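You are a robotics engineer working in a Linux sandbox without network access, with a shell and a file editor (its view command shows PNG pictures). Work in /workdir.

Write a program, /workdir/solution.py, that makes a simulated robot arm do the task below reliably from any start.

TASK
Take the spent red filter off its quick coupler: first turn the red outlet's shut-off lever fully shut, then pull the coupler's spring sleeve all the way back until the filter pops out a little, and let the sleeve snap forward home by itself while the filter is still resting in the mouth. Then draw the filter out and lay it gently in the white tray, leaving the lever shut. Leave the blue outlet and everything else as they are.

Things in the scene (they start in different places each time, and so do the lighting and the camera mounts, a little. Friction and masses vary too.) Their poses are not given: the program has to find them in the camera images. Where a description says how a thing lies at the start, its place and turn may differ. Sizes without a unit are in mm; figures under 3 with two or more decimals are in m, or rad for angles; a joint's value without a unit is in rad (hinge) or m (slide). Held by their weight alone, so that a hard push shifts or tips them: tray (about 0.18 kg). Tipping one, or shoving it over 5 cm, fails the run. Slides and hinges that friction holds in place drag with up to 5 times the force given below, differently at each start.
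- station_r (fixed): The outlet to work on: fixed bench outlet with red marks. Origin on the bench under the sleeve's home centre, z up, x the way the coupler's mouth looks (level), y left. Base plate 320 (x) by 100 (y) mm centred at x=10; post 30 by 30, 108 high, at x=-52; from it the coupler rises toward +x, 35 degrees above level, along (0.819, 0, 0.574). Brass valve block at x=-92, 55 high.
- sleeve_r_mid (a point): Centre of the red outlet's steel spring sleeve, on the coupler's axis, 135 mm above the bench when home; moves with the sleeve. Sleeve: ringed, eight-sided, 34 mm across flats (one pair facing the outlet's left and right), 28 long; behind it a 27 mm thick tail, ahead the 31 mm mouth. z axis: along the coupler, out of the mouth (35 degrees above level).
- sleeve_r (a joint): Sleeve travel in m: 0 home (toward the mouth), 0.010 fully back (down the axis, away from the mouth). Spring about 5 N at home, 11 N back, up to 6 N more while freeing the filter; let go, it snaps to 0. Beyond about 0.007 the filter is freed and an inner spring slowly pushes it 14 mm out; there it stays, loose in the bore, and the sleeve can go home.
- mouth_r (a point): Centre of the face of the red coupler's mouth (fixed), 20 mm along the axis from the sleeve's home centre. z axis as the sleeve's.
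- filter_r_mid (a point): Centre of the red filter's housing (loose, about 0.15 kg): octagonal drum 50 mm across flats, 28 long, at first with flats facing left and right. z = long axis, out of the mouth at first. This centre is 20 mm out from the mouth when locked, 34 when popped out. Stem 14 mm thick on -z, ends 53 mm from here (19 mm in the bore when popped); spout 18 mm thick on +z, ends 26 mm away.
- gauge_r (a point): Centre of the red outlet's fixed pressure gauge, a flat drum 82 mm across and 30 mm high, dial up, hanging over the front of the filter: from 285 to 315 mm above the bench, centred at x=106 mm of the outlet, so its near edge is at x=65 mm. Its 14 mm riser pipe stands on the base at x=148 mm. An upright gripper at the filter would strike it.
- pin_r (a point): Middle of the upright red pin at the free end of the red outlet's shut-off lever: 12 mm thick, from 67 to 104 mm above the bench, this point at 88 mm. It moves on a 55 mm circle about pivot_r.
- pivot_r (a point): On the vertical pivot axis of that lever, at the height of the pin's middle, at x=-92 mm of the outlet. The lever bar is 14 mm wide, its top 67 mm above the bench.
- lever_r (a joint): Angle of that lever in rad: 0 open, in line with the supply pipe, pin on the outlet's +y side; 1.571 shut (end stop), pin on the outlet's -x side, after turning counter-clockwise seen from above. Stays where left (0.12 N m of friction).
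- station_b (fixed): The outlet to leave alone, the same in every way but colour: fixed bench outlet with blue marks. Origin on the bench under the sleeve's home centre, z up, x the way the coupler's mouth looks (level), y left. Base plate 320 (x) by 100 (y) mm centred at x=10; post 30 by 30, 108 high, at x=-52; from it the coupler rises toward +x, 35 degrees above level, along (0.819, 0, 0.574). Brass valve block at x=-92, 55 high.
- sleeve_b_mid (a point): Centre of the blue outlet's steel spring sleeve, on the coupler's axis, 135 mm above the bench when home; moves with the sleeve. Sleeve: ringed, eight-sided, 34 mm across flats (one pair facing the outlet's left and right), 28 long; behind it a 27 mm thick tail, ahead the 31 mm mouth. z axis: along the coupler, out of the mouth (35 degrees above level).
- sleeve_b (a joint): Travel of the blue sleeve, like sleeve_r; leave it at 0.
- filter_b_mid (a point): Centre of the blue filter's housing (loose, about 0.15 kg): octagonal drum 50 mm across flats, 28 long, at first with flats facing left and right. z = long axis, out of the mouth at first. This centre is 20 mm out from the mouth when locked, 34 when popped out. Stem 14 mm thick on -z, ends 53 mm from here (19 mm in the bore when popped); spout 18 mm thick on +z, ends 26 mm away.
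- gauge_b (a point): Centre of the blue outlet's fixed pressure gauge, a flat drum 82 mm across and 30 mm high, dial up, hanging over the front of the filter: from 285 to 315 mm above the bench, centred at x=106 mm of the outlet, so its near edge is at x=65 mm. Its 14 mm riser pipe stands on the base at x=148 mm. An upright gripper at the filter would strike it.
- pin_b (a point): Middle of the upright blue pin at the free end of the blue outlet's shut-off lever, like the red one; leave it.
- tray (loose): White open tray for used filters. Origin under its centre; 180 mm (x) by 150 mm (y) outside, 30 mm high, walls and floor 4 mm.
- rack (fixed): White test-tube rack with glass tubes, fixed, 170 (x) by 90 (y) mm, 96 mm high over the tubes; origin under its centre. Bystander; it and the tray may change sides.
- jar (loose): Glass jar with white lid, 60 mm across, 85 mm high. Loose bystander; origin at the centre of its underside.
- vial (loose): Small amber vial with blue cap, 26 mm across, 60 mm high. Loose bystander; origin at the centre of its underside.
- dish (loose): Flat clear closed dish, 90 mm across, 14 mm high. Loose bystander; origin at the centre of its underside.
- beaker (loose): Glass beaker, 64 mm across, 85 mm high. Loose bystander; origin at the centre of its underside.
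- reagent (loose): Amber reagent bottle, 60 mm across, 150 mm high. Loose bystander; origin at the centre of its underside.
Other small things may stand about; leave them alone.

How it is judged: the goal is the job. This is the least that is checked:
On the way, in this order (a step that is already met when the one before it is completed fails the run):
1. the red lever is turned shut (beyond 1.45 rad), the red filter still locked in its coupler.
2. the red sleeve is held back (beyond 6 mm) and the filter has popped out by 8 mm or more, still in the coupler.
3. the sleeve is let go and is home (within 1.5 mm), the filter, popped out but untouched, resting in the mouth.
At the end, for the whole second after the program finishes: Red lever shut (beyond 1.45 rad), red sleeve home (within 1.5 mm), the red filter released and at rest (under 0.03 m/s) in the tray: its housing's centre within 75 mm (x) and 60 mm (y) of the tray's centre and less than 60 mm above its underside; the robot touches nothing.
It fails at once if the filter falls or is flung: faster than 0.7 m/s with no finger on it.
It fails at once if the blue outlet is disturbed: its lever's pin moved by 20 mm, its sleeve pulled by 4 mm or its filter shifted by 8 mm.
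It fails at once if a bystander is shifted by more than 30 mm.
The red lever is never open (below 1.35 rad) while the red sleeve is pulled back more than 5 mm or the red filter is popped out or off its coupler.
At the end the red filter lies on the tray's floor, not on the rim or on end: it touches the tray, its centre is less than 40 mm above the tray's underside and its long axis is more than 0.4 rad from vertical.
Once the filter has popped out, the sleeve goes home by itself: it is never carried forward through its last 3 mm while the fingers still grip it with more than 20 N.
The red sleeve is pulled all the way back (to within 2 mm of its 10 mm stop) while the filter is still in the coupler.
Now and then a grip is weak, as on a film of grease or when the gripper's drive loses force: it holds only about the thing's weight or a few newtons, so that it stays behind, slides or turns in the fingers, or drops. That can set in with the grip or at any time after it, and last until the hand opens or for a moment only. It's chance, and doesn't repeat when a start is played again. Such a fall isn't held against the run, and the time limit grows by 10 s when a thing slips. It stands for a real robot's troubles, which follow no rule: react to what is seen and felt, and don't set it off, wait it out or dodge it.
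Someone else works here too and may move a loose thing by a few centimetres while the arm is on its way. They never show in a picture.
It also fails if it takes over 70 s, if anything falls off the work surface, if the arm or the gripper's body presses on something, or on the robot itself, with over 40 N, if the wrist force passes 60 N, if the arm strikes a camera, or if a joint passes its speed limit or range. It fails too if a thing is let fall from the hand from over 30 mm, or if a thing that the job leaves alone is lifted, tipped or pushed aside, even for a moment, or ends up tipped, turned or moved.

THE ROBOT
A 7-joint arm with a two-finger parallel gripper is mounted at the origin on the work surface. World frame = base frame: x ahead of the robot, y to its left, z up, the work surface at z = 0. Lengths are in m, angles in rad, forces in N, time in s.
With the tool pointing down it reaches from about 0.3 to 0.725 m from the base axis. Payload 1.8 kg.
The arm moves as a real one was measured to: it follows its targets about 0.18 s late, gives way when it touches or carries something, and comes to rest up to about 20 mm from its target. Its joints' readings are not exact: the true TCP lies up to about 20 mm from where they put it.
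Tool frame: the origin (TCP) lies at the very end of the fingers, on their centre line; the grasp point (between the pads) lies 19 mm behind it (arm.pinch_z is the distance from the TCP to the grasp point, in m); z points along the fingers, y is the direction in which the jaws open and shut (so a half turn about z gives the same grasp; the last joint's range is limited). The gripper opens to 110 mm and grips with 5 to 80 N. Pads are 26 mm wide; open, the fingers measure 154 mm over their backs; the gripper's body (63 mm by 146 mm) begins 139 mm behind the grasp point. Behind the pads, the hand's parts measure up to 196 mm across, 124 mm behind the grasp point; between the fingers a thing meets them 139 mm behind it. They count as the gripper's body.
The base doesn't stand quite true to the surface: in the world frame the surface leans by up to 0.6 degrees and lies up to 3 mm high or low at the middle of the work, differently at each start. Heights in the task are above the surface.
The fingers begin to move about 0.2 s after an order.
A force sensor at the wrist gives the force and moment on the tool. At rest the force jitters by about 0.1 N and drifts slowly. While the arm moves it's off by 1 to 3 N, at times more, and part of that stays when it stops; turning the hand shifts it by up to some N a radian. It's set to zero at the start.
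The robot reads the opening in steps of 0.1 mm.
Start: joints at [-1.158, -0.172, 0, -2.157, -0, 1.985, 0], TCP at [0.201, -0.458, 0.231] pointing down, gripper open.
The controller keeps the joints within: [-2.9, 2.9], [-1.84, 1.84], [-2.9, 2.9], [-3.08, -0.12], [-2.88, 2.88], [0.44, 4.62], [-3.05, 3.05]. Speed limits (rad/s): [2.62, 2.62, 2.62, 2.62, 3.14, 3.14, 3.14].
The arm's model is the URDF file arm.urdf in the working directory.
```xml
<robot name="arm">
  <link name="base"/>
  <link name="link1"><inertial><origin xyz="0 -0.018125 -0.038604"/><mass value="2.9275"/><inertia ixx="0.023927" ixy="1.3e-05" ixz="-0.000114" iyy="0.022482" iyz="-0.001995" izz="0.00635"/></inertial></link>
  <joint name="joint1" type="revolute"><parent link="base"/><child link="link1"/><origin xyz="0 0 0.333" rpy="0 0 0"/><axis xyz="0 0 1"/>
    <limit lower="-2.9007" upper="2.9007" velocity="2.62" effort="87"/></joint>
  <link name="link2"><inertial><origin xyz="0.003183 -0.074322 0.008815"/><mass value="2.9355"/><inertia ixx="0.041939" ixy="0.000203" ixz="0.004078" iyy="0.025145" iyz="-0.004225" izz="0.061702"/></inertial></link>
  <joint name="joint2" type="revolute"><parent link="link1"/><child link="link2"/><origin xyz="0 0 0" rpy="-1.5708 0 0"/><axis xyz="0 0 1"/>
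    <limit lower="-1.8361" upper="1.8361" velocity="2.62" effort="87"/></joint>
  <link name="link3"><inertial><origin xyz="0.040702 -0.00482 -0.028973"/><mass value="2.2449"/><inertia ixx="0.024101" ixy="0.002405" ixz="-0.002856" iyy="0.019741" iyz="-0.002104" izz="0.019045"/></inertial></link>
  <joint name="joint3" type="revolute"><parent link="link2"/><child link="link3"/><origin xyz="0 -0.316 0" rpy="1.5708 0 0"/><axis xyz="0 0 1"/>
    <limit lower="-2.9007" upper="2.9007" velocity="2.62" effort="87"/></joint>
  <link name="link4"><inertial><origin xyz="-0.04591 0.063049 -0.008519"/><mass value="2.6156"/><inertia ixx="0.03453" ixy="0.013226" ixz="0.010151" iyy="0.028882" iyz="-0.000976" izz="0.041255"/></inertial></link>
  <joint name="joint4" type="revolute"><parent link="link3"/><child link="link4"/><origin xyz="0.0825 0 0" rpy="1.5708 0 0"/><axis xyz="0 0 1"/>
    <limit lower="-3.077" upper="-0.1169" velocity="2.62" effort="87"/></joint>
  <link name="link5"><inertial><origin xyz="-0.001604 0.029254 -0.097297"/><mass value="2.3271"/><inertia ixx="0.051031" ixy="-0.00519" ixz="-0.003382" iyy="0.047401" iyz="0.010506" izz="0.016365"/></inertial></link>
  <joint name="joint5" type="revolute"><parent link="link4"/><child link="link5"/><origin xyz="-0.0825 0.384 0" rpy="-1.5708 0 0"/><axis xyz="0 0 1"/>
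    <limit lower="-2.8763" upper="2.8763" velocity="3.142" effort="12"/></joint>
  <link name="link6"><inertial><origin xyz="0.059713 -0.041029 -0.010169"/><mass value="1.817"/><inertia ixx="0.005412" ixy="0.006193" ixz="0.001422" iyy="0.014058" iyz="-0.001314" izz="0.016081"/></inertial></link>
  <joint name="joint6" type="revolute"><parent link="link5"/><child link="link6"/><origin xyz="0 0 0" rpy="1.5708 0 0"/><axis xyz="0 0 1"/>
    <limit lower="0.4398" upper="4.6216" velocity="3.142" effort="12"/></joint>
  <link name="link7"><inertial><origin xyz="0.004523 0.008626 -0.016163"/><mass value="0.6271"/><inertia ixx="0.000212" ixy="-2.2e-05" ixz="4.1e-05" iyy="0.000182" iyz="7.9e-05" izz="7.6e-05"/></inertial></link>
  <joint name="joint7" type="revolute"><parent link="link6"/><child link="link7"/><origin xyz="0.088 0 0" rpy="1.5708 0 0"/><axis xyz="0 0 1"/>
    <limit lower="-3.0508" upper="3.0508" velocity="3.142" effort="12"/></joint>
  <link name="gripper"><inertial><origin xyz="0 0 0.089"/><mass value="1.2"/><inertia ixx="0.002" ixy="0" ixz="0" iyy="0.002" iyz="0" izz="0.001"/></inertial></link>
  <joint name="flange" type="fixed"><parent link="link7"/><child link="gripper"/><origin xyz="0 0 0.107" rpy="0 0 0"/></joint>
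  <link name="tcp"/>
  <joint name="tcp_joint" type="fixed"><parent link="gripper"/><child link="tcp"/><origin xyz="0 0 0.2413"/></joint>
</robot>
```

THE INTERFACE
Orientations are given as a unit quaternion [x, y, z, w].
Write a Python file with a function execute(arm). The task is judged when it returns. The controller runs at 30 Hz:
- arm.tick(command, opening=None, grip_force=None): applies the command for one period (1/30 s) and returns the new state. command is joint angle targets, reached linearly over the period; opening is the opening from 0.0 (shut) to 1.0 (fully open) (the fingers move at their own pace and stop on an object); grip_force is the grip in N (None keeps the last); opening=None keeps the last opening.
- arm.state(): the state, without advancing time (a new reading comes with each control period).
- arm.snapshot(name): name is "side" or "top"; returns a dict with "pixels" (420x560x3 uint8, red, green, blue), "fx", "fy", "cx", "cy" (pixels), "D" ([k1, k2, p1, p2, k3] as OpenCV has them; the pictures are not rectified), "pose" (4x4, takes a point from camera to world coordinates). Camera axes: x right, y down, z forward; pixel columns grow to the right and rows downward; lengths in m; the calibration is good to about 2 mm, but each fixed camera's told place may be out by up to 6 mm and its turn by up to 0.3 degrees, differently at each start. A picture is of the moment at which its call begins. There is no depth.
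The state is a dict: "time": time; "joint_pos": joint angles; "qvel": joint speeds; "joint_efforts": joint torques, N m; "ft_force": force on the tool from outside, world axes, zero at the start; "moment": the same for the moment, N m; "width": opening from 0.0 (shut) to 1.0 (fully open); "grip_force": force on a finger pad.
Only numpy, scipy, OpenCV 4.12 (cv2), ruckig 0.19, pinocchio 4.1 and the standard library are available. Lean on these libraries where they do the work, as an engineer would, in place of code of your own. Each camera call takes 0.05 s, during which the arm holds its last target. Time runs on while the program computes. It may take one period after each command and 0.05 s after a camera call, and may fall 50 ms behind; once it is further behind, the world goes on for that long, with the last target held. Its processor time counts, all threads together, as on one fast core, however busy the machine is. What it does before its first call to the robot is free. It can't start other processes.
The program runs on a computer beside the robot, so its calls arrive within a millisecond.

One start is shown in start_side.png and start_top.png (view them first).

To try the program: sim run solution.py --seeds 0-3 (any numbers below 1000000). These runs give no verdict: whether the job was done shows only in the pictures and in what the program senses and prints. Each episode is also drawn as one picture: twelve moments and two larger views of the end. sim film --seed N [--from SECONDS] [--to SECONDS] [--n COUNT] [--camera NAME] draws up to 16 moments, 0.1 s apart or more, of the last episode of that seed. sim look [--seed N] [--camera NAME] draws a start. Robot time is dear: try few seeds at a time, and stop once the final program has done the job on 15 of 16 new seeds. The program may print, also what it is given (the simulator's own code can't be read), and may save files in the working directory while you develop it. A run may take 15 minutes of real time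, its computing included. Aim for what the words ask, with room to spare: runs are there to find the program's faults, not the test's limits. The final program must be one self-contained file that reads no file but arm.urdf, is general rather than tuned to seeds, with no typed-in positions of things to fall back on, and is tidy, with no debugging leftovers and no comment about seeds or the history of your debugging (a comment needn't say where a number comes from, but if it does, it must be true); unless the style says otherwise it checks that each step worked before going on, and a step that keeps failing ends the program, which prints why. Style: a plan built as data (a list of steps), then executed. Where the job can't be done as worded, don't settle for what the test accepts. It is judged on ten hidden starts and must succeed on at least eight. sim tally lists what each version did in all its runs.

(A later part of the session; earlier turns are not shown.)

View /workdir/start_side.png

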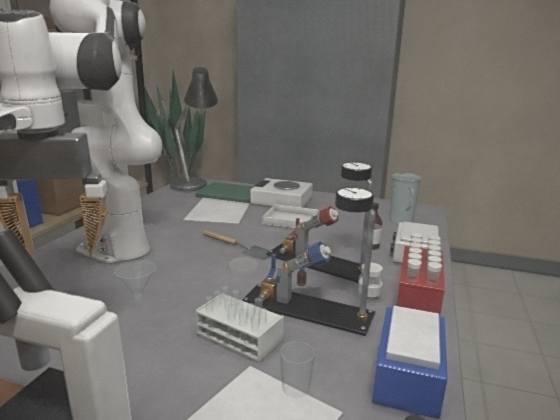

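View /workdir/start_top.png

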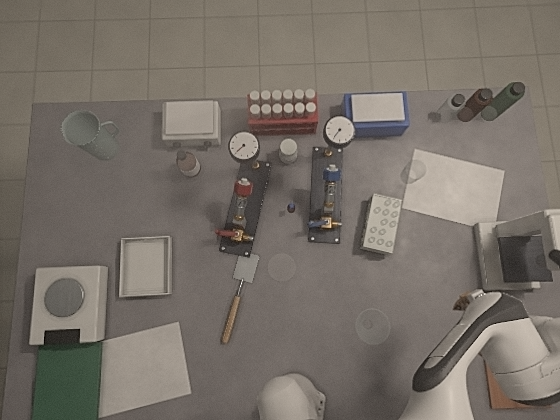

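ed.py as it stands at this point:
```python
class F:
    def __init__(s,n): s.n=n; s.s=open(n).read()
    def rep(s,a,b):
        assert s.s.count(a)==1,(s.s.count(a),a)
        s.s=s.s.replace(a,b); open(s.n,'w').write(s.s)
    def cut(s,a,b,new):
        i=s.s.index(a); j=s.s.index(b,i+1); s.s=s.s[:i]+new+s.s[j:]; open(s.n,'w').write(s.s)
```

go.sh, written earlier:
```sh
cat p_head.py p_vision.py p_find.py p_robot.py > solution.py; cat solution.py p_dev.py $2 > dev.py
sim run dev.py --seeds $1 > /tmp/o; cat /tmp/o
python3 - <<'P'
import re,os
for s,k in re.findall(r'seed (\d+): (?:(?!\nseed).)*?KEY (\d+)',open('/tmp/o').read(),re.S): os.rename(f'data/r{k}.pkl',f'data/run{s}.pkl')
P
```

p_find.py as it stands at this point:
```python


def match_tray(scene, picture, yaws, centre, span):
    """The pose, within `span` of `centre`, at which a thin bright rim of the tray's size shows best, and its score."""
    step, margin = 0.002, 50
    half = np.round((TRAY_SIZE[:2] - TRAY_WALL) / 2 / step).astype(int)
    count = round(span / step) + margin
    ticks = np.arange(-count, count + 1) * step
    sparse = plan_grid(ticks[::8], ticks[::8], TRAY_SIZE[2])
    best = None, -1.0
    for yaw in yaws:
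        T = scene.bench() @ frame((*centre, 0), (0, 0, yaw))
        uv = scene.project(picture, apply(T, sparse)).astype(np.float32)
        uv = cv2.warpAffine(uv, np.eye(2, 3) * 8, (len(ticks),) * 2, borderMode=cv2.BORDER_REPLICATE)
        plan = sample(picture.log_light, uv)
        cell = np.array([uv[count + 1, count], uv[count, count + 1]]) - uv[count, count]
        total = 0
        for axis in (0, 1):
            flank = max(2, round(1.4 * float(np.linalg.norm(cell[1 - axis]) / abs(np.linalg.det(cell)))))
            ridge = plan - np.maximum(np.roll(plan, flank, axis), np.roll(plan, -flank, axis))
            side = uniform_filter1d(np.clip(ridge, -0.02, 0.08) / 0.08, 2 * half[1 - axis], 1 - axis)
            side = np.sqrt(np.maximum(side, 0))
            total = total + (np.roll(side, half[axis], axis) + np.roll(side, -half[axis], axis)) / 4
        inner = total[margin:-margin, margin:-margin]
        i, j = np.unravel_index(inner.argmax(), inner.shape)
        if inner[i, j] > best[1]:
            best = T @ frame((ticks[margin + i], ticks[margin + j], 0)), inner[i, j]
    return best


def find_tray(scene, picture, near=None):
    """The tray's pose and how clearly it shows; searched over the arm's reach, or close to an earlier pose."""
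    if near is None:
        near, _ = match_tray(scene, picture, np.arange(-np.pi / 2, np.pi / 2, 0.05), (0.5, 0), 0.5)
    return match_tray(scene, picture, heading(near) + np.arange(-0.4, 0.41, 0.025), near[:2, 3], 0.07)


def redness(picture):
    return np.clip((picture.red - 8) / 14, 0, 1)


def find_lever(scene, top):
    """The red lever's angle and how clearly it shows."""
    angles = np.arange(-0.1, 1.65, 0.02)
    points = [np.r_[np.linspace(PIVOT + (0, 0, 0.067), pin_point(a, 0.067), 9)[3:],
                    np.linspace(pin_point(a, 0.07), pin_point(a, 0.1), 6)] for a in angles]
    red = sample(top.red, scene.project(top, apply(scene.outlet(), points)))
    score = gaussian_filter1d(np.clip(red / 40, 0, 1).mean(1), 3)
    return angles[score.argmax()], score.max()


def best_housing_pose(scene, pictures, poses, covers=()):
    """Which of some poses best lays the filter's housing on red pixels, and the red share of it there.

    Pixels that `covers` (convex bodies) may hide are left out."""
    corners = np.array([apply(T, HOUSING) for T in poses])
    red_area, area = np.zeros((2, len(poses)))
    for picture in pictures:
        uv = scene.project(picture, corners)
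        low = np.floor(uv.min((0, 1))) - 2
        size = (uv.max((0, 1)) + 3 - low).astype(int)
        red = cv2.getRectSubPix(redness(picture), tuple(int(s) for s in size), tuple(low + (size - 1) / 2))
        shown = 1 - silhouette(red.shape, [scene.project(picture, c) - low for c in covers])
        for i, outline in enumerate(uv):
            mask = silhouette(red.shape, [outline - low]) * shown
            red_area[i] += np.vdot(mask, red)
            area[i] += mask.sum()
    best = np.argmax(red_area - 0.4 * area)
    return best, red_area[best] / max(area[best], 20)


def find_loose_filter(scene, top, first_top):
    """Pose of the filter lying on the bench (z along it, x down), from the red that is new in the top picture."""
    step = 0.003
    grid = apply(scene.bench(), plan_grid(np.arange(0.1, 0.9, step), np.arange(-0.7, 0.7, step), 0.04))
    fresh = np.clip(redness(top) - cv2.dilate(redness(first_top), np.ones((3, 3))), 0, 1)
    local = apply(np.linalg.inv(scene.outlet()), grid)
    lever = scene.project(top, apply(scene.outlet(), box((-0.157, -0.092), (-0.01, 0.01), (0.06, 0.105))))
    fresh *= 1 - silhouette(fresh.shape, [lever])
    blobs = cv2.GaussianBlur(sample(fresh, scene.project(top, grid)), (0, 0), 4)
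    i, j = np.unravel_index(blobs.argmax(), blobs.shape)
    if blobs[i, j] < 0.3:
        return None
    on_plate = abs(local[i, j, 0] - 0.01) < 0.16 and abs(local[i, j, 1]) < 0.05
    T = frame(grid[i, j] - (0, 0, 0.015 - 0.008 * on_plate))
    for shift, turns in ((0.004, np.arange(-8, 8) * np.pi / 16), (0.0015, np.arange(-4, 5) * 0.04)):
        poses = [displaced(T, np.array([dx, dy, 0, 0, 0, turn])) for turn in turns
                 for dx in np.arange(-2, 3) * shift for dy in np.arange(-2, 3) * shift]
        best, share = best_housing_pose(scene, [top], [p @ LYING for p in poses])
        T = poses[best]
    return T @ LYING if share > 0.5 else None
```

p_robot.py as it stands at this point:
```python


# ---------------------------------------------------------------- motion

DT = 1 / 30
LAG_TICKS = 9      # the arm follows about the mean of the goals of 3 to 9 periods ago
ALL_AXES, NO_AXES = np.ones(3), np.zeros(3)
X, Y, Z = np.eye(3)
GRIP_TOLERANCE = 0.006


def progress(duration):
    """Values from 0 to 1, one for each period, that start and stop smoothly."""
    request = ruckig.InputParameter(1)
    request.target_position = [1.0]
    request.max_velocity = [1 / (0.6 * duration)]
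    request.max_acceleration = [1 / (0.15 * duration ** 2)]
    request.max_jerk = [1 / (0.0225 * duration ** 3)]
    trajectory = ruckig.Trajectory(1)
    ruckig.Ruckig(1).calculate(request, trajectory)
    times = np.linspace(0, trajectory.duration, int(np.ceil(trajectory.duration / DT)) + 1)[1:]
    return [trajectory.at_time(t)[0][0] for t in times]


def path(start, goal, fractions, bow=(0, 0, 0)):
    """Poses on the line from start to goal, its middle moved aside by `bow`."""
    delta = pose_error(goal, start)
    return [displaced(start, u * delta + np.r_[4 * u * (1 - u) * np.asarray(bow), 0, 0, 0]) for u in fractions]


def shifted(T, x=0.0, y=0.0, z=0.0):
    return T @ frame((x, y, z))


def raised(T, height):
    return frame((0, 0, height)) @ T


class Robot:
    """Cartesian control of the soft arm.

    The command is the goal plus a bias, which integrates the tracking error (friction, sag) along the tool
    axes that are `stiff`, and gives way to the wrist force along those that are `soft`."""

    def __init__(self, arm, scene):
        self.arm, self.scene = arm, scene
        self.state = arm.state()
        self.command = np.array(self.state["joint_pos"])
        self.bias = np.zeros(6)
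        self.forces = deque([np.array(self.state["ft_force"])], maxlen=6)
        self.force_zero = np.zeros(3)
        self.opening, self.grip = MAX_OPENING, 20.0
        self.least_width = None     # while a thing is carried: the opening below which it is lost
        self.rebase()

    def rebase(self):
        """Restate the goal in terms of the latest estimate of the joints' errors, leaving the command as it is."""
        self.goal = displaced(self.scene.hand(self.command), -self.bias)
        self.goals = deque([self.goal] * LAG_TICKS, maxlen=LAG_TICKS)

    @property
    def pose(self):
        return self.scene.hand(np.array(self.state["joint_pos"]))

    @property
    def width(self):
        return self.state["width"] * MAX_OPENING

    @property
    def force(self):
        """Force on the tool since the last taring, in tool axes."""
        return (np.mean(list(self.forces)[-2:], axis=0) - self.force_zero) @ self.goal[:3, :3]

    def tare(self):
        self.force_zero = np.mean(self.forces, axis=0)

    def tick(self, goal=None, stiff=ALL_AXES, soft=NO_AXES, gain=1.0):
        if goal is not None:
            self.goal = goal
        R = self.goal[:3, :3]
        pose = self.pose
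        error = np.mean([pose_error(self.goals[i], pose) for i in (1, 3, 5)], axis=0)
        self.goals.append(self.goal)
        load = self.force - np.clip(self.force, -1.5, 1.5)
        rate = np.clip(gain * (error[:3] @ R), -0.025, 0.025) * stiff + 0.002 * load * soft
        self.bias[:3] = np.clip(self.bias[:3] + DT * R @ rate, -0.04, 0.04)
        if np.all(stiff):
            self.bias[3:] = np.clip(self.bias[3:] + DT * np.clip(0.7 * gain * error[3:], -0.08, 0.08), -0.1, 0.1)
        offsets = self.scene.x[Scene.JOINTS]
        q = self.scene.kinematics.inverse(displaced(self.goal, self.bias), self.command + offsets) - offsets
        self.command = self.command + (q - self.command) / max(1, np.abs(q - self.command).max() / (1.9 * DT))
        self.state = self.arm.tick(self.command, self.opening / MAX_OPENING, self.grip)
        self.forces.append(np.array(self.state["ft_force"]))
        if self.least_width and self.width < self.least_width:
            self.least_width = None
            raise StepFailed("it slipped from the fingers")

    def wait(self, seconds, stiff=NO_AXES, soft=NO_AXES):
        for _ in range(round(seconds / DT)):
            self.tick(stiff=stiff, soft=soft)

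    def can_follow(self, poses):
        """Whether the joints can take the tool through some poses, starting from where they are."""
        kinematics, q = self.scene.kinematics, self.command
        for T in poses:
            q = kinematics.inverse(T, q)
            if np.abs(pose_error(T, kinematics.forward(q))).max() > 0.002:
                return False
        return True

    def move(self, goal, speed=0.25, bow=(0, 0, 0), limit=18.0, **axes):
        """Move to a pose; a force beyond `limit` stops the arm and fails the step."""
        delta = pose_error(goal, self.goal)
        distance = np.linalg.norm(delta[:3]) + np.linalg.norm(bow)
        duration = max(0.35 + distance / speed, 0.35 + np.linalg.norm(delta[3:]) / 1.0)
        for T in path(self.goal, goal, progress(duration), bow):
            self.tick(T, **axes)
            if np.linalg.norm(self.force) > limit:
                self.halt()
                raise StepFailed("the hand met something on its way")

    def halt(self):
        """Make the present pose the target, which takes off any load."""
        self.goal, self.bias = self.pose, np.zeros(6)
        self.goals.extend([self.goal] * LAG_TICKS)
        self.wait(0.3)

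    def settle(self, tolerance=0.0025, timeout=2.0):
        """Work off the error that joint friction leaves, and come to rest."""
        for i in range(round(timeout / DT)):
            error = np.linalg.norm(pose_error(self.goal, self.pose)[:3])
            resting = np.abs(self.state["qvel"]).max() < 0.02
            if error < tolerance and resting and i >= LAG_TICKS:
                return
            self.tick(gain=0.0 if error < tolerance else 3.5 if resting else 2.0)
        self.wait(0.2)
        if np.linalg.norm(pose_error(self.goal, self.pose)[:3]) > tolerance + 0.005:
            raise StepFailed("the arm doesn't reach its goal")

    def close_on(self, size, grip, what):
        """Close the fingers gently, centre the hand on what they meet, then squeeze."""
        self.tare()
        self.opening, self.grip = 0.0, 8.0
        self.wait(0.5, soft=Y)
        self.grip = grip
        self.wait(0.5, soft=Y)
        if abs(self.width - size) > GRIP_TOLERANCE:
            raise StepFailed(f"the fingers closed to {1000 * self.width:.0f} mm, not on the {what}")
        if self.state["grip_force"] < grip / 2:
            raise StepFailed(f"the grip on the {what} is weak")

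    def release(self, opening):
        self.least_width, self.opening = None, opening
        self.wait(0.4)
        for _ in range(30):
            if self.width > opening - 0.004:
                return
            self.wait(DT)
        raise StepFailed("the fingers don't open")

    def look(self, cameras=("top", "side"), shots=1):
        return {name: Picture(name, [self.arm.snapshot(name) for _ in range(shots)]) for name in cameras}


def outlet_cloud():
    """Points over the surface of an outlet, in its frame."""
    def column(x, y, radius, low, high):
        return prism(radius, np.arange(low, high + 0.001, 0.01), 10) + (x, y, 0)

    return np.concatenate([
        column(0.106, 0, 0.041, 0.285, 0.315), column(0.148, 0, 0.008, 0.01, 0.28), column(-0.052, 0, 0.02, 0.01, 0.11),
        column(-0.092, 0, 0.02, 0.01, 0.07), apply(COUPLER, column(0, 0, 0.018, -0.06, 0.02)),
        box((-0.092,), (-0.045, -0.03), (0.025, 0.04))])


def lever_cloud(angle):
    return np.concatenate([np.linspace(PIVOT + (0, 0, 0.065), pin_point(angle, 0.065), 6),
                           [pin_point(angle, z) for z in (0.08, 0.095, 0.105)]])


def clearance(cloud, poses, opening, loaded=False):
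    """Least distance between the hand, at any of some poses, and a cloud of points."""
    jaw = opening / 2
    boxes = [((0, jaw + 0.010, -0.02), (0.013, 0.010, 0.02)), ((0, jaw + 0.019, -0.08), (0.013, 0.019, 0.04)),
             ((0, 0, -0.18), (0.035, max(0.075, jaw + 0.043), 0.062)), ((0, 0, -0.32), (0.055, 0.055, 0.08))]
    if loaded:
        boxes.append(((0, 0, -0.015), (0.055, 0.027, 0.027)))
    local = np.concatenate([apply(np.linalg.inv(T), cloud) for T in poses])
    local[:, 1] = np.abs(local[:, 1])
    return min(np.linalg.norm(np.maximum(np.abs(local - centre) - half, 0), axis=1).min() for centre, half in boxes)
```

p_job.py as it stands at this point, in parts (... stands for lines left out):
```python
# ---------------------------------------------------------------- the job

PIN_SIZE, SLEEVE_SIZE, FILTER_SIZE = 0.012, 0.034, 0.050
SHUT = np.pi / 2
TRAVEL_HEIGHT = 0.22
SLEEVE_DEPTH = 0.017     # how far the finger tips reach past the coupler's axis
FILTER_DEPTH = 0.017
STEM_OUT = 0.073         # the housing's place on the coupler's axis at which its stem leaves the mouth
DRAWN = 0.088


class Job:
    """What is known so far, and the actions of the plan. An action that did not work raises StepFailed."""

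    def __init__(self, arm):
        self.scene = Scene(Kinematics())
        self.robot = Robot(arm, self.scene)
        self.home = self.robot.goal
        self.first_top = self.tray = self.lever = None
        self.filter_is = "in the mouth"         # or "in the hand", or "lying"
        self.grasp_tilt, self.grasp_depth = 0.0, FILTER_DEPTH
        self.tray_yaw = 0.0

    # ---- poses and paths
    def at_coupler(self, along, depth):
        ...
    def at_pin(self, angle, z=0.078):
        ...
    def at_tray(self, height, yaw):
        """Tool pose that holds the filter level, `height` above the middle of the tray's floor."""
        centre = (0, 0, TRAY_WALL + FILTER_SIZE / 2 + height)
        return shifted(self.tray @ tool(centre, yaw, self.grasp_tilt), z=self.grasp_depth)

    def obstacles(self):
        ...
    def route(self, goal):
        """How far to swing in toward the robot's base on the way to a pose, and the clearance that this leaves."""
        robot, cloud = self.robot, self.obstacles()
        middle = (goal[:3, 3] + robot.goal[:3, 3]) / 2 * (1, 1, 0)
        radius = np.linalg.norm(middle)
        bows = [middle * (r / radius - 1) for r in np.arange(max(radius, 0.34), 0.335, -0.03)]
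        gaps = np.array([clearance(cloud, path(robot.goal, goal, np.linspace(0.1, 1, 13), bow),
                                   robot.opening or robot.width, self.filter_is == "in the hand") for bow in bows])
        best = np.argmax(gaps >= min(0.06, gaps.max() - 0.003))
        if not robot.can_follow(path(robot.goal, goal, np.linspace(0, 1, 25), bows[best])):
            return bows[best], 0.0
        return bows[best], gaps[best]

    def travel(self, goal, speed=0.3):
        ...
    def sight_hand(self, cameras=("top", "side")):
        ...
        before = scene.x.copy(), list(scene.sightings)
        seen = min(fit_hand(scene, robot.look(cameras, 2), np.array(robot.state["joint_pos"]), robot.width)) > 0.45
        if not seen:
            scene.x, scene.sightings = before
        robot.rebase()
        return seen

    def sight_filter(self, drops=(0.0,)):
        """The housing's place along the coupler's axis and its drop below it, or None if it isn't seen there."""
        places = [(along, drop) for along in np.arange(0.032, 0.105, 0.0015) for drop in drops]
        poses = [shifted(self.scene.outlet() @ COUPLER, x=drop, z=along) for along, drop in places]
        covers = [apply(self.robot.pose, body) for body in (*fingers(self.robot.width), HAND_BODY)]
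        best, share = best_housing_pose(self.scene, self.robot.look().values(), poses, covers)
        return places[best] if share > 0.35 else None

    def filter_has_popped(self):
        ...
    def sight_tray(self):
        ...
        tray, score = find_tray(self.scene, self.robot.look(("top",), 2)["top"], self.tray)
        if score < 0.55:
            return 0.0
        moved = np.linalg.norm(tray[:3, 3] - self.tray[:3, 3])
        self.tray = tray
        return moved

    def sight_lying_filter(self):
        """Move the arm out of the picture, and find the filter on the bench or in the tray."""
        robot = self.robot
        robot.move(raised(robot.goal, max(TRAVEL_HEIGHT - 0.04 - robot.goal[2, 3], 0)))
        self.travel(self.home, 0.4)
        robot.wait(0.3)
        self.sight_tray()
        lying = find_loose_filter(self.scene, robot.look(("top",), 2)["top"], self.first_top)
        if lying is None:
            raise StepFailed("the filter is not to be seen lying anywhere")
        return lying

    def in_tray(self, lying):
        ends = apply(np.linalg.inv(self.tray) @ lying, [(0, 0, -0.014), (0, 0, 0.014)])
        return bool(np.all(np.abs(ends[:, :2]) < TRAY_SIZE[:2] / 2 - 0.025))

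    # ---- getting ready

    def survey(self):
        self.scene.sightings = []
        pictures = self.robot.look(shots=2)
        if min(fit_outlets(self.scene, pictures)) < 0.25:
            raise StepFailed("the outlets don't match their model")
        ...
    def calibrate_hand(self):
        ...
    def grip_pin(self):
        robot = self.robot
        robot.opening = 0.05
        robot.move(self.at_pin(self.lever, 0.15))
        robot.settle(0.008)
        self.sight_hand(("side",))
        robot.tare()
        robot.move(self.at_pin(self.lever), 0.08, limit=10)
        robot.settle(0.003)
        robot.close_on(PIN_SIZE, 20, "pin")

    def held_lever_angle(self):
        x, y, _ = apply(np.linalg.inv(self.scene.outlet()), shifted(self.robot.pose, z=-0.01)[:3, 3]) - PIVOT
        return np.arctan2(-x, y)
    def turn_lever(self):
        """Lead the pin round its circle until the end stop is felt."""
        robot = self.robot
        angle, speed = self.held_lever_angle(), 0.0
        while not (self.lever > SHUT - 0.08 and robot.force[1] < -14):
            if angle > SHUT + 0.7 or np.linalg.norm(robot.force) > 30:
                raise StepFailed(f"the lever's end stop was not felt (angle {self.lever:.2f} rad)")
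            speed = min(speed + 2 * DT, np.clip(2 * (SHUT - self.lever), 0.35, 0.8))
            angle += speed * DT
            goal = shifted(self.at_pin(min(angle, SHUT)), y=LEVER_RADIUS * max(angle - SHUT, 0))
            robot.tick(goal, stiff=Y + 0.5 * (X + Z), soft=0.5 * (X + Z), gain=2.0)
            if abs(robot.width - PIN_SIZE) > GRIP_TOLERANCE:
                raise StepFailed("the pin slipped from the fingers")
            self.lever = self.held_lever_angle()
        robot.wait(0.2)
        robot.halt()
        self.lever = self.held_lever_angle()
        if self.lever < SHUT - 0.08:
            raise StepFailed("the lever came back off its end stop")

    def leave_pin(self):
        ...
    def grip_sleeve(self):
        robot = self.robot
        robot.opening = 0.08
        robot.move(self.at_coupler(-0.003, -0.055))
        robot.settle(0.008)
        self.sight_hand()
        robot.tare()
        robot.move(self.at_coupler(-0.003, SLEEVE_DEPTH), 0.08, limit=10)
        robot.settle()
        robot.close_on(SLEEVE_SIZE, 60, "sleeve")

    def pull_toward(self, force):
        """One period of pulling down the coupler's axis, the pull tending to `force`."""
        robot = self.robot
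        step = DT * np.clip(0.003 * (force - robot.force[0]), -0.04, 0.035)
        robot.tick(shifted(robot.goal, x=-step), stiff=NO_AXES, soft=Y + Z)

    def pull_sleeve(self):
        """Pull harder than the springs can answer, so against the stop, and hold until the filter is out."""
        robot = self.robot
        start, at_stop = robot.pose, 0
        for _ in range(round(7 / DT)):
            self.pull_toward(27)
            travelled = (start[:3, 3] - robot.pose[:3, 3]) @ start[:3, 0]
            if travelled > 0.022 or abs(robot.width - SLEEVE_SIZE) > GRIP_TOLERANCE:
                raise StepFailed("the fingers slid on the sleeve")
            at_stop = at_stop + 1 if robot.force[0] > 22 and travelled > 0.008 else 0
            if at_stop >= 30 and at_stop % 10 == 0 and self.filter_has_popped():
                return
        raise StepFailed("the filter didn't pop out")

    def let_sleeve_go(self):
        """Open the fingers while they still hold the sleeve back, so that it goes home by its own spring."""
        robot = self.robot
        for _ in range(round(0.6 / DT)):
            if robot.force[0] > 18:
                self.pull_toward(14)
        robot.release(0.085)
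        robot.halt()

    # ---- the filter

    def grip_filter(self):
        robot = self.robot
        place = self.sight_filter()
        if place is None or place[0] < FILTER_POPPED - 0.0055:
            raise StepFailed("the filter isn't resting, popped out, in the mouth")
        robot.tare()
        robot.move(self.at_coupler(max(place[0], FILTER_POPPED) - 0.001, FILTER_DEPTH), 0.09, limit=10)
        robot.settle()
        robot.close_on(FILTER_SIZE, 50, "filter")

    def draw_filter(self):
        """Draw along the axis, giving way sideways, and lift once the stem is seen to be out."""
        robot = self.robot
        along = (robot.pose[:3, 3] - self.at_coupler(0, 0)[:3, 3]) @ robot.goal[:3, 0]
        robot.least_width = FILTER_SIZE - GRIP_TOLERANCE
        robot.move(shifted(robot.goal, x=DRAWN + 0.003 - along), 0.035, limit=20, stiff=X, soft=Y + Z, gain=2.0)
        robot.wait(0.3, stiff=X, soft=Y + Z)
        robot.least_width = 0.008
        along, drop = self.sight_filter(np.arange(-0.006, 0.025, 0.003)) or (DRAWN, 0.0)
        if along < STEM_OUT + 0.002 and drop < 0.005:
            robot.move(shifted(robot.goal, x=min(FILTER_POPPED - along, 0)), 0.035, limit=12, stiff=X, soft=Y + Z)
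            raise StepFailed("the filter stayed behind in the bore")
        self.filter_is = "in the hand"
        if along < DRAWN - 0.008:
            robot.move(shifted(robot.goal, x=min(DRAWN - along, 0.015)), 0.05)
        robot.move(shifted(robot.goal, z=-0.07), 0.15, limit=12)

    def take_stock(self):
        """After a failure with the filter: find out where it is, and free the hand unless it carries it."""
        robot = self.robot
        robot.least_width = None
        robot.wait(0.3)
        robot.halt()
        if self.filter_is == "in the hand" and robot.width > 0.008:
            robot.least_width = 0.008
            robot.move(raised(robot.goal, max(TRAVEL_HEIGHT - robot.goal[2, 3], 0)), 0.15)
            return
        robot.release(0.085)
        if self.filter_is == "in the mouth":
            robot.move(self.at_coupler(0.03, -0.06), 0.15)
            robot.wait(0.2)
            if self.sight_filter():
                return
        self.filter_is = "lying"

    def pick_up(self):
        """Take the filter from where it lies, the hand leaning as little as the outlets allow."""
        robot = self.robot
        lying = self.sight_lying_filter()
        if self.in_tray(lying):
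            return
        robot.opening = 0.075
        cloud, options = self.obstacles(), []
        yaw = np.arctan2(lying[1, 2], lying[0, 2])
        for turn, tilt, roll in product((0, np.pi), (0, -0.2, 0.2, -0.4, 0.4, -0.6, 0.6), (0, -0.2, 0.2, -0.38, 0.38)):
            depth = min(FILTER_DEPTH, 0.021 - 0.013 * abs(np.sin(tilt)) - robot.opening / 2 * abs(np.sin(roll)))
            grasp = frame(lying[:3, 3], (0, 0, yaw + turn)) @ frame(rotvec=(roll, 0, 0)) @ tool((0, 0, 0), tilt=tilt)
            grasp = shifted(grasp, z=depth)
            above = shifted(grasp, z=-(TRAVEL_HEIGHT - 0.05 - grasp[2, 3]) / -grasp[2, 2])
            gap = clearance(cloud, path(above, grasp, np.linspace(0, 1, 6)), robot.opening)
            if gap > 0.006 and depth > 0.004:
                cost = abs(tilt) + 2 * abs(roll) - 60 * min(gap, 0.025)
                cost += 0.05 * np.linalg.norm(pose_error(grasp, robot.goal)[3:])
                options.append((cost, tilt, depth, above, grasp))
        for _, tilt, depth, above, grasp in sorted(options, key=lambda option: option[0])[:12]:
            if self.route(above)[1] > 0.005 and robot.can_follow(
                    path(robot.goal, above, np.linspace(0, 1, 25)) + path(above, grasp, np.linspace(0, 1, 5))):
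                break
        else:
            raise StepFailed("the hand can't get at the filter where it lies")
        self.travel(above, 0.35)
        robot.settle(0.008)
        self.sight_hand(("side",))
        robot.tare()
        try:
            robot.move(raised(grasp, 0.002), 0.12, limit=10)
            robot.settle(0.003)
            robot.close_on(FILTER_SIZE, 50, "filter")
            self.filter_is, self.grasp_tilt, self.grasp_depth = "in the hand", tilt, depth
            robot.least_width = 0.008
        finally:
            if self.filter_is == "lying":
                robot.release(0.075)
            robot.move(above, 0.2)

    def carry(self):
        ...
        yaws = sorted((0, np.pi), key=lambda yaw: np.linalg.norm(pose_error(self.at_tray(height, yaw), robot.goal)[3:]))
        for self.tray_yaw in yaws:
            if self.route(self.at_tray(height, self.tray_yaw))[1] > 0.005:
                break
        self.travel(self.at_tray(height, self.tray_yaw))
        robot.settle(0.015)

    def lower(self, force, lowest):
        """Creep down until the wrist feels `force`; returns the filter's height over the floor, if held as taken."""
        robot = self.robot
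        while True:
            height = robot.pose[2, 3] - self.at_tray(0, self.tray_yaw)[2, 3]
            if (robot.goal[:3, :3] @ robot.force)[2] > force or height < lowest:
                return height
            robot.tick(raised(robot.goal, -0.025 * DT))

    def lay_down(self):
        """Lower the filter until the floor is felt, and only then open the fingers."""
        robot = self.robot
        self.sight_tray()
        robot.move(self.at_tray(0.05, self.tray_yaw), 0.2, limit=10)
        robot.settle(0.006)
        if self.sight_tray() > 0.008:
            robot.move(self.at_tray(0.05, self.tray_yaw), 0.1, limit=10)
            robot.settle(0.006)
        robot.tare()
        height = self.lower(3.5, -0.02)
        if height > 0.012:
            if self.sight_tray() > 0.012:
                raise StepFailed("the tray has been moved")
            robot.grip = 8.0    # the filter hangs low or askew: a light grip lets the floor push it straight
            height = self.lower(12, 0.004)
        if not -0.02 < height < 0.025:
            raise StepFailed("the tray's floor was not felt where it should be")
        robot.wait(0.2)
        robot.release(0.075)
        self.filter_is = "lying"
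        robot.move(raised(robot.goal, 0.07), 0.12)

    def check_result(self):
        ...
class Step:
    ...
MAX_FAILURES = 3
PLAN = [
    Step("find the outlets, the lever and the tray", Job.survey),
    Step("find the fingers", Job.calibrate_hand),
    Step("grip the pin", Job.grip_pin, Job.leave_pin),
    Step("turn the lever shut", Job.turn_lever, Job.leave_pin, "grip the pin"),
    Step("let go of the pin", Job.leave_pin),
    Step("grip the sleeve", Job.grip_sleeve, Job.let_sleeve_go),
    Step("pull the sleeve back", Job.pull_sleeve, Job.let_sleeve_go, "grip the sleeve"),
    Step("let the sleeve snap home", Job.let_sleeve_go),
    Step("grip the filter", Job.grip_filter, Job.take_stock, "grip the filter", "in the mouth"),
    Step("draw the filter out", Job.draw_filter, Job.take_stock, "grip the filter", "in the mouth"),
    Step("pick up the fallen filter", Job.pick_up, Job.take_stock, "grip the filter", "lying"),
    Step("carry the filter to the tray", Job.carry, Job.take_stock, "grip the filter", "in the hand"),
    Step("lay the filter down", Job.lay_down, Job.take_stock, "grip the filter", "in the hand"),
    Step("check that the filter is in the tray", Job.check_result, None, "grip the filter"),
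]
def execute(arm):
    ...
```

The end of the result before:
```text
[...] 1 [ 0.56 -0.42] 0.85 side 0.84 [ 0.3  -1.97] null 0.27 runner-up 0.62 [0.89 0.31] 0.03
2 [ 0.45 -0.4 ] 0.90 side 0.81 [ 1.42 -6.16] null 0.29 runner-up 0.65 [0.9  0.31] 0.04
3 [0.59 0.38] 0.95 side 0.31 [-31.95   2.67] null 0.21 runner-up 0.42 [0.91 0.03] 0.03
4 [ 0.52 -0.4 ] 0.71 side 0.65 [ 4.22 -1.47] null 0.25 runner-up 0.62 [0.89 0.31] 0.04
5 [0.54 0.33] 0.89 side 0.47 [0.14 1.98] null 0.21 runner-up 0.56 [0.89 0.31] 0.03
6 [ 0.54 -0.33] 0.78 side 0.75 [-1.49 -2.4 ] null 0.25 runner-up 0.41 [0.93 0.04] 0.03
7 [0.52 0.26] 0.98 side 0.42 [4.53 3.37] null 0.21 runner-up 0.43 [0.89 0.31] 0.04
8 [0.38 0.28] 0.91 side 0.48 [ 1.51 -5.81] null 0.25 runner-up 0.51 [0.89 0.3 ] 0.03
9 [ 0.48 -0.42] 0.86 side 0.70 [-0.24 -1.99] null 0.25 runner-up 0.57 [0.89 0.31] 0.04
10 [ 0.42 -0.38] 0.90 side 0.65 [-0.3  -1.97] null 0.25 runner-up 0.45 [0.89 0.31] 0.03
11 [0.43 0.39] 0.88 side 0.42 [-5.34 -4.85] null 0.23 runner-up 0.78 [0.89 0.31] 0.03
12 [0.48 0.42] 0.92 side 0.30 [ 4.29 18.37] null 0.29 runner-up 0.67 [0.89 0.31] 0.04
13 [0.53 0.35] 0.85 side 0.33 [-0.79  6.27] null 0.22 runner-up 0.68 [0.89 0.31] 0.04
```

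```bash
cd /workdir; python3 - <<'E'
from ed import F
f=F('p_find.py')
f.rep('''        inner = total[margin:-margin, margin:-margin]
''','''        base_x, base_y, _ = np.linalg.inv(T)[:3, 3]
        reachable = (ticks[:, None] - base_x) ** 2 + (ticks - base_y) ** 2 < 0.8 ** 2
        inner = (total * reachable)[margin:-margin, margin:-margin]
''')
f=F('p_robot.py')
f.rep('''    def halt(self):
        """Make the present pose the target, which takes off any load."""
        self.goal, self.bias = self.pose, np.zeros(6)
''','''    def halt(self, pose=None):
        """Make the present pose (or a given one close to it) the target, which takes off any load."""
        self.goal, self.bias = self.pose if pose is None else pose, np.zeros(6)
''')
f.rep('GRIP_TOLERANCE = 0.006\n','PAD_GIVE = 0.0025   # the opening reads this much less than the size of what is gripped\n')
f.rep('''    def tare(self):''','''    def grips(self, size):
        return abs(self.width + PAD_GIVE - size) < 0.004

    def tare(self):''')
f.rep('if abs(self.width - size) > GRIP_TOLERANCE:','if not self.grips(size):')
f=F('p_job.py')
f.rep("        self.tray_yaw = 0.0\n","        self.tray_yaw = 0.0\n        self.touched_early = False\n")
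f.rep("        self.grasp_tilt, self.grasp_depth = 0.0, FILTER_DEPTH\n","        self.grasp_tilt, self.grasp_depth = 0.0, FILTER_DEPTH\n        self.grasp_ahead = 0.013                # from the middle of the filter's length to the fingers\n")
f.rep('''        centre = (0, 0, TRAY_WALL + FILTER_SIZE / 2 + height)
''','''        centre = (self.grasp_ahead * np.cos(yaw), 0, TRAY_WALL + FILTER_SIZE / 2 + height)
''')
f.rep('min(0.06, gaps','min(0.05, gaps')
f.cut('    def sight_filter(','    def sight_lying_filter','''    def sight_filter(self):
        """The housing's place along the coupler's axis, or None if it isn't seen there."""
        places = np.arange(0.032, 0.105, 0.001)
        poses = [shifted(self.scene.outlet() @ COUPLER, z=place) for place in places]
        covers = [apply(self.robot.pose, body) for body in (*fingers(self.robot.width), HAND_BODY)]
        best, share = best_housing_pose(self.scene, self.robot.look().values(), poses, covers)
        return places[best] if share > 0.35 else None

    def sight_tray(self):
        """Look again for the tray, which may have been moved; returns whether it was seen."""
        found = [find_tray(self.scene, picture, self.tray) for picture in self.robot.look().values()]
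        tray, score = max(found, key=lambda pair: pair[1])
        if score > 0.5:
            self.tray = tray
        return score > 0.5

''')
f.cut('    def in_tray','    # ---- getting','''    def in_tray(self, lying):
        centre = apply(np.linalg.inv(self.tray), lying[:3, 3])
        return bool(np.all(np.abs(centre[:2]) < TRAY_SIZE[:2] / 2 - 0.022))

''')
f.cut('        angle, speed = self.held','            speed = min(','''        angle, speed, stalled = self.held_lever_angle(), 0.0, 0
        while stalled < 4:
            if angle > SHUT + 1.0 or np.linalg.norm(robot.force) > 35:
                raise StepFailed(f"the lever's end stop was not felt (angle {self.lever:.2f} rad)")
''')
f.rep('''            if abs(robot.width - PIN_SIZE) > GRIP_TOLERANCE:
                raise StepFailed("the pin slipped from the fingers")
            self.lever = self.held_lever_angle()
        robot.wait(0.2)
''','''            if not robot.grips(PIN_SIZE):
                raise StepFailed("the pin slipped from the fingers")
            self.lever = self.held_lever_angle()
            stalled = stalled + 1 if self.lever > SHUT - 0.08 and robot.force[1] < -16 else 0
''')
f.rep('''        step = DT * np.clip(0.003 * (force - robot.force[0]), -0.04, 0.035)''','''        step = DT * np.clip(0.006 * (force - robot.force[0]), -0.06, 0.05)''')
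f.rep("self.pull_toward(27)","self.pull_toward(25)")
f.rep("travelled > 0.022 or abs(robot.width - SLEEVE_SIZE) > GRIP_TOLERANCE:","travelled > 0.018 or not robot.grips(SLEEVE_SIZE):")
f.rep('''            if at_stop >= 30 and at_stop % 10 == 0 and self.filter_has_popped():''','''            if at_stop >= 20 and at_stop % 10 == 0 and (self.sight_filter() or 0) > POPPED_ENOUGH:''')
f.rep("DRAWN = 0.088\n","DRAWN = 0.090\nPOPPED_ENOUGH = FILTER_POPPED - 0.0055\nEMPTY = 0.008            # an opening below which the fingers hold no part of the filter\n")
f.cut('''        for _ in range(round(0.6 / DT)):''','    # ---- the filter','''        for _ in range(round(2 / DT)):
            if robot.force[0] < 16:
                break
            self.pull_toward(12)
        held_at, width = robot.pose, robot.width
        robot.opening = 0.085
        for _ in range(round(1 / DT)):
            robot.wait(DT)
            if robot.width > width + 0.0005 or robot.force[0] < 2:
                break
        robot.halt(held_at)
        robot.release(0.085)

''')
f.rep("if place is None or place[0] < FILTER_POPPED - 0.0055:","if place is None or place < POPPED_ENOUGH:")
f.rep("max(place[0], FILTER_POPPED) - 0.001, FILTER_DEPTH)","max(place, FILTER_POPPED), FILTER_DEPTH)")
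f.cut("        robot.least_width = FILTER_SIZE - GRIP","        robot.move(shifted(robot.goal, z=-0.07)",'''        robot.least_width = FILTER_SIZE - 0.01
        robot.move(shifted(robot.goal, x=DRAWN - along), 0.035, limit=20, stiff=X, soft=Y + Z, gain=2.0)
        robot.wait(0.3, stiff=X, soft=Y + Z)
        robot.least_width = EMPTY
        along = self.sight_filter() or STEM_OUT + 0.005
        if along < STEM_OUT + 0.002:
            robot.move(shifted(robot.goal, x=min(FILTER_POPPED - along, 0)), 0.035, limit=12, stiff=X, soft=Y + Z)
            raise StepFailed("the filter stayed behind in the bore")
        self.filter_is = "in the hand"
        if along < DRAWN - 0.008:
            robot.move(shifted(robot.goal, x=DRAWN - along), 0.05)
''')
f.s=f.s.replace("robot.width > 0.008:","robot.width > EMPTY:").replace("least_width = 0.008","least_width = EMPTY")
f.rep('''            self.filter_is, self.grasp_tilt, self.grasp_depth = "in the hand", tilt, depth
''','''            self.filter_is = "in the hand"
            self.grasp_tilt, self.grasp_depth, self.grasp_ahead = tilt, depth, 0.0
''')
f.rep('''        cloud, options = self.obstacles(), []
''','''        cloud, options = np.concatenate([self.obstacles(), apply(self.tray, rim_cloud())]), []
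''')
f.rep('''        robot.tare()
        height = TRAVEL_HEIGHT - 0.02
''','''        robot.tare()
        if not self.sight_tray():
            self.travel(LOOKOUT)
            robot.wait(0.2)
            if not self.sight_tray():
                raise StepFailed("the tray is not to be seen")
        height = TRAVEL_HEIGHT - 0.02
''')
f.rep("TRAVEL_HEIGHT = 0.22\n","TRAVEL_HEIGHT = 0.22\nLOOKOUT = tool((0.35, 0, TRAVEL_HEIGHT + 0.02))      # here the arm hides neither side of the bench\n")
f.cut("        robot.move(self.at_tray(0.05, self.tray_yaw), 0.2","        robot.wait(0.2)\n        robot.release(0.075)",'''        robot.move(self.at_tray(0.045, self.tray_yaw), 0.18, limit=10)
        robot.settle(0.006)
        robot.tare()
        height = self.lower(3.5, -0.02)
        if height > 0.017 and not self.touched_early:
            self.touched_early = True
            raise StepFailed("it touched too early, perhaps on the rim")
        if height > 0.017:
            robot.grip = 8.0    # the filter hangs low or askew: a light grip lets the floor push it straight
            height = self.lower(12, 0.008, drag=0.7)
        if not -0.02 < height < 0.028:
            raise StepFailed("the tray's floor was not felt where it should be")
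''')
f.rep("def lower(self, force, lowest):","def lower(self, force, lowest, drag=0.0):")
f.rep("robot.tick(raised(robot.goal, -0.025 * DT))","robot.tick(raised(shifted(robot.goal, x=drag * 0.025 * DT), -0.025 * DT))")
f.rep('''        robot.release(0.075)
        self.filter_is = "lying"
''','''        robot.release(0.07)
        self.filter_is = "lying"
''')
f=F('p_robot.py')
f.rep('def clearance(','''def rim_cloud():
    x, y, z = TRAY_SIZE * (0.5, 0.5, 1)
    return np.concatenate([box(np.linspace(-x, x, 19), (-y, y), (z,)), box((-x, x), np.linspace(-y, y, 16), (z,))])


def clearance(''')
E
bash go.sh 2-5
```

```text
seed 2: ran (43.04 s, 3.17 s of it while the program computed)
  peaks (forces smoothed over 0.04 s; joint_speed as a share of its limit): {'wrist_N': 24.3, 'joint_speed': 0.69}; upsets: ['tray was moved 19 mm at 32.2 s']
  printed:
          tray [ 449.9  -395.43] -0.10 score 0.93
      1.7 survey          tcp [ -24.42 -659.61  230.55] F [0. 0. 0.] w 110.0 lever 0.32
          route bow 0 gap 67
          hand [0.85 0.91] [-1.16 -3.18 -4.75]
      4.6 calibrate_hand  tcp [-48.45   4.13 189.21] F [ 0.14 -0.03 -0.43] w 110.0 lever 0.32
          hand [0.7] [-5.05  0.49 -0.74]
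      9.5 grip_pin        tcp [-108.93   53.31   76.04] F [ 0.09  0.39 -0.74] w 9.3 lever 0.32
     12.7 turn_lever      tcp [-149.38   -2.6    75.81] F [ 0.93 -0.78 -1.65] w 9.3 lever 1.62
     14.1 leave_pin       tcp [-147.28    3.2   135.81] F [ 0.46 -0.7  -0.71] w 50.0 lever 1.62
          hand [0.82 0.95] [-0.18 -0.12 -0.35]
     18.6 grip_sleeve     tcp [  8.21  -1.78 118.05] F [-2.33  4.7  -9.31] w 31.2 lever 1.62
          seat 53.00000000000002 t 21.2
     21.4 pull_sleeve     tcp [  0.19  -0.65 112.75] F [24.15  1.8   2.15] w 31.2 lever 1.62
     23.2 let_sleeve_go   tcp [ -7.87   0.8  103.42] F [ 0.08  0.07 -0.29] w 85.0 lever 1.62
          seat 53.00000000000002 t 23.2
     26.5 grip_filter     tcp [ 53.97  -0.33 150.6 ] F [ 0.38  1.68 -3.06] w 47.6 lever 1.62
          seat 88.00000000000006 t 28.2
     29.2 draw_filter     tcp [ 59.28  10.17 225.  ] F [-0.55 -0.26  0.25] w 47.6 lever 1.62
          tray [ 449.71 -397.42] -0.10 score 0.89
          tray [ 449.33 -401.4 ] -0.10 score 0.78
          route bow 180 gap 42
          route bow 180 gap 42
     33.3 carry           tcp [ 187.24 -493.23  208.01] F [-0.2  -0.15  0.05] w 47.6 lever 1.62
          tray [ 465.25 -404.53] -0.07 score 0.55
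          tray [ 466.48 -411.08] -0.10 score 0.84
          touch height 4.5
     38.8 lay_down        tcp [ 216.33 -499.53   73.69] F [-0.3  -0.2  -1.72] w 70.0 lever 1.62
          route bow 0 gap 277
          tray [ 467.06 -405.1 ] -0.10 score 0.84
          tray [ 466.48 -411.08] -0.10 score 0.88
          lying: in tray frame [22.23  9.17 25.02] [1.  0.1] outlet frame [ 213.92 -486.16   25.02]
     41.6 check_result    tcp [ -32.88 -658.93  232.59] F [ 0.25 -0.02 -1.64] w 70.0 lever 1.62
    Done: the lever is shut and the red filter lies in the tray.
    KEY 286047
seed 3: ran (46.16 s, 3.42 s of it while the program computed)
  peaks (forces smoothed over 0.04 s; joint_speed as a share of its limit): {'wrist_N': 24.01, 'joint_speed': 0.62}; upsets: ['tray was moved 25 mm at 32.9 s']
  printed:
          tray [585.02 376.39] -0.30 score 0.96
      2.0 survey          tcp [-383.59 -308.07  230.72] F [0. 0. 0.] w 110.0 lever 0.20
          route bow 0 gap 84
          hand [0.92 0.94] [-3.71  6.13 -8.2 ]
      4.5 calibrate_hand  tcp [-54.38  13.11 194.76] F [-0.14 -0.15  0.18] w 110.0 lever 0.20
          hand [0.9] [ 0.21 -3.58  0.03]
      9.8 grip_pin        tcp [-102.88   54.2    76.98] F [ 0.24  1.02 -1.83] w 9.2 lever 0.20
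     13.0 turn_lever      tcp [-150.18   -3.93   76.36] F [-2.32 -1.95 -3.51] w 9.2 lever 1.64
     14.4 leave_pin       tcp [-143.72   -5.34  138.64] F [ 0.31  0.19 -0.95] w 50.0 lever 1.64
          hand [0.91 0.91] [ 0.09 -0.24 -0.45]
     20.3 grip_sleeve     tcp [  7.02  -1.31 120.01] F [0.79 0.7  2.64] w 31.3 lever 1.64
          seat 55.00000000000002 t 23.3
     23.5 pull_sleeve     tcp [ -1.66  -1.96 113.53] F [24.28 -0.14 -1.22] w 31.3 lever 1.64
     25.0 let_sleeve_go   tcp [ -7.28  -3.48 106.52] F [ 0.01 -0.37  0.1 ] w 85.0 lever 1.64
          seat 55.00000000000002 t 25.0
     27.8 grip_filter     tcp [ 54.81  -1.01 151.85] F [-0.07  0.1   0.05] w 47.5 lever 1.64
          seat 88.00000000000006 t 29.5
     30.5 draw_filter     tcp [ 66.07  -6.99 225.29] F [-0.43  0.55  0.76] w 47.5 lever 1.64
          tray [585.77 371.98] -0.30 score 0.92
          tray [592.39 372.69] -0.22 score 0.35
          route bow 210 gap 58
          route bow 210 gap 58
     35.0 carry           tcp [ 49.49 505.89 213.27] F [-0.43 -0.73  0.18] w 47.5 lever 1.64
          tray [573.8  394.45] -0.30 score 0.77
          tray [560.38 395.21] -0.12 score 0.23
          touch height 7.6
     40.5 lay_down        tcp [ 45.54 529.73  77.54] F [-0.76  0.2  -2.14] w 70.0 lever 1.64
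          route bow 0 gap 59
          tray [573.8  394.45] -0.30 score 0.97
          tray [623.2  372.28] -0.50 score 0.32
          lying: in tray frame [ 9.69  4.6  25.  ] [ 1.   -0.02] outlet frame [ 36.79 531.04  25.  ]
     44.9 check_result    tcp [-390.02 -315.5   223.33] F [ 0.12 -0.08 -1.21] w 70.0 lever 1.64
    Done: the lever is shut and the red filter lies in the tray.
    KEY 288247
seed 4: ran (44.82 s, 3.35 s of it while the program computed)
  peaks (forces smoothed over 0.04 s; joint_speed as a share of its limit): {'wrist_N': 24.24, 'joint_speed': 0.62}
  printed:
          tray [ 517.56 -399.01] 0.10 score 0.71
      1.8 survey          tcp [-264.07 -543.88  224.78] F [0. 0. 0.] w 110.0 lever 0.18
          route bow 0 gap 77
          hand [0.83 0.62] [ -6.66  -3.17 -10.3 ]
      4.6 calibrate_hand  tcp [-60.1   -0.81 186.55] F [0.3  0.41 0.14] w 110.0 lever 0.18
          hand [0.16] [-0.98  0.69  0.82]
      9.6 grip_pin        tcp [-100.12   55.56   75.88] F [-0.04  0.09 -1.82] w 9.3 lever 0.18
     13.1 turn_lever      tcp [-150.46   -4.36   75.61] F [ 2.42 -0.16 -0.93] w 9.3 lever 1.65
     14.5 leave_pin       tcp [-145.66   -1.42  135.99] F [ 1.2   1.17 -1.7 ] w 50.0 lever 1.65
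          hand [0.9  0.65] [0.17 0.08 0.26]
     20.3 grip_sleeve     tcp [  7.47  -0.13 119.74] F [ 0.24 -0.26 -0.11] w 31.4 lever 1.65
          seat 53.00000000000002 t 23.4
     23.6 pull_sleeve     tcp [ -3.48  -1.12 111.39] F [24.17  0.07 -1.29] w 31.4 lever 1.65
     25.2 let_sleeve_go   tcp [ -8.99   0.88 105.09] F [-0.07  0.06 -0.12] w 85.0 lever 1.65
          seat 50.000000000000014 t 25.2
     27.8 grip_filter     tcp [ 54.12   0.19 150.55] F [-0.38  1.5  -1.02] w 47.5 lever 1.65
          seat 86.00000000000004 t 29.5
     30.5 draw_filter     tcp [ 66.08   3.93 225.91] F [-0.26  0.03 -0.13] w 47.5 lever 1.65
          tray [ 521.53 -398.5 ] 0.13 score 0.78
          tray [ 524.02 -402.21] 0.13 score 0.80
          route bow 210 gap 58
          route bow 210 gap 58
     34.8 carry           tcp [  56.67 -430.56  213.47] F [-0.23  0.01  0.38] w 47.5 lever 1.65
          tray [ 521.53 -398.5 ] 0.13 score 0.44
          tray [ 524.03 -402.21] 0.13 score 0.78
          touch height 5.6
     40.3 lay_down        tcp [  62.7  -432.17   74.89] F [ 0.31  0.31 -1.97] w 70.0 lever 1.65
          route bow 0 gap 198
          tray [ 521.53 -398.5 ] 0.13 score 0.76
          tray [ 523.77 -400.22] 0.13 score 0.69
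          lying: in tray frame [21.33  0.77 25.  ] [1.   0.07] outlet frame [  60.25 -422.     25.  ]
     43.4 check_result    tcp [-277.51 -539.25  226.23] F [-0.2   0.32 -1.06] w 70.0 lever 1.65
    Done: the lever is shut and the red filter lies in the tray.
    KEY 285815
seed 5: ran (46.13 s, 3.27 s of it while the program computed)
  peaks (forces smoothed over 0.04 s; joint_speed as a share of its limit): {'wrist_N': 23.47, 'joint_speed': 0.61}
  printed:
          tray [537.73 334.14] -0.07 score 0.90
      2.0 survey          tcp [-196.37 -387.05  232.78] F [0. 0. 0.] w 110.0 lever 0.30
          route bow 0 gap 77
          hand [0.57 0.88] [-7.11 -1.69 -9.74]
      4.7 calibrate_hand  tcp [-64.04  -0.34 190.53] F [0.03 0.27 0.11] w 110.0 lever 0.30
          hand [0.91] [-1.25 -1.13  0.44]
      9.5 grip_pin        tcp [-107.88   53.17   75.6 ] F [ 0.09  0.13 -0.36] w 9.3 lever 0.30
     13.2 turn_lever      tcp [-150.17   -3.23   75.05] F [ 0.89 -0.56 -1.14] w 9.4 lever 1.63
     14.6 leave_pin       tcp [-144.19    0.15  139.75] F [ 0.12  0.44 -1.46] w 50.0 lever 1.63
          hand [0.62 0.97] [-0.28 -0.38 -0.53]
     20.4 grip_sleeve     tcp [  7.49  -1.8  119.8 ] F [1.36 0.34 3.62] w 31.3 lever 1.63
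          seat 52.00000000000002 t 23.2
     23.4 pull_sleeve     tcp [ -0.23  -2.67 113.69] F [23.01 -0.59 -2.45] w 31.3 lever 1.63
     24.9 let_sleeve_go   tcp [ -5.32  -2.29 106.59] F [-0.16 -0.01  0.06] w 85.0 lever 1.63
          seat 53.00000000000002 t 24.9
     29.3 grip_filter     tcp [ 54.94  -0.81 153.2 ] F [ 0.28 -0.31  0.26] w 47.6 lever 1.63
          seat 83.00000000000004 t 31.0
     31.9 draw_filter     tcp [ 63.82  -1.87 227.1 ] F [-0.05 -0.01  0.5 ] w 47.6 lever 1.63
          tray [535.6  332.27] -0.07 score 0.92
          tray [517.   358.83] 0.18 score 0.34
          route bow 120 gap 55
          route bow 120 gap 55
     35.2 carry           tcp [-297.34  481.61  207.3 ] F [-0.29  0.1   0.01] w 47.6 lever 1.63
          tray [535.6  332.26] -0.07 score 0.80
          tray [535.74 334.26] -0.07 score 0.44
          touch height 7.5
     40.9 lay_down        tcp [-296.18  477.42   76.54] F [-0.01  0.3  -2.73] w 70.0 lever 1.63
          route bow 0 gap 81
          tray [535.6  332.25] -0.07 score 0.94
          tray [535.32 328.26] -0.07 score 0.53
          lying: in tray frame [ 9.52  5.8  24.98] [ 1.   -0.01] outlet frame [-305.58  473.83   24.98]
     44.7 check_result    tcp [-194.31 -392.53  227.51] F [-0.47 -0.25 -1.42] w 70.0 lever 1.63
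    Done: the lever is shut and the red filter lies in the tray.
    KEY 287149
seed 2 drawn, picture: /workdir/pics/film_26_2.png
seed 3 drawn, picture: /workdir/pics/film_26_3.png
seed 4 drawn, picture: /workdir/pics/film_26_4.png
seed 5 drawn, picture: /workdir/pics/film_26_5.png
4 run
```

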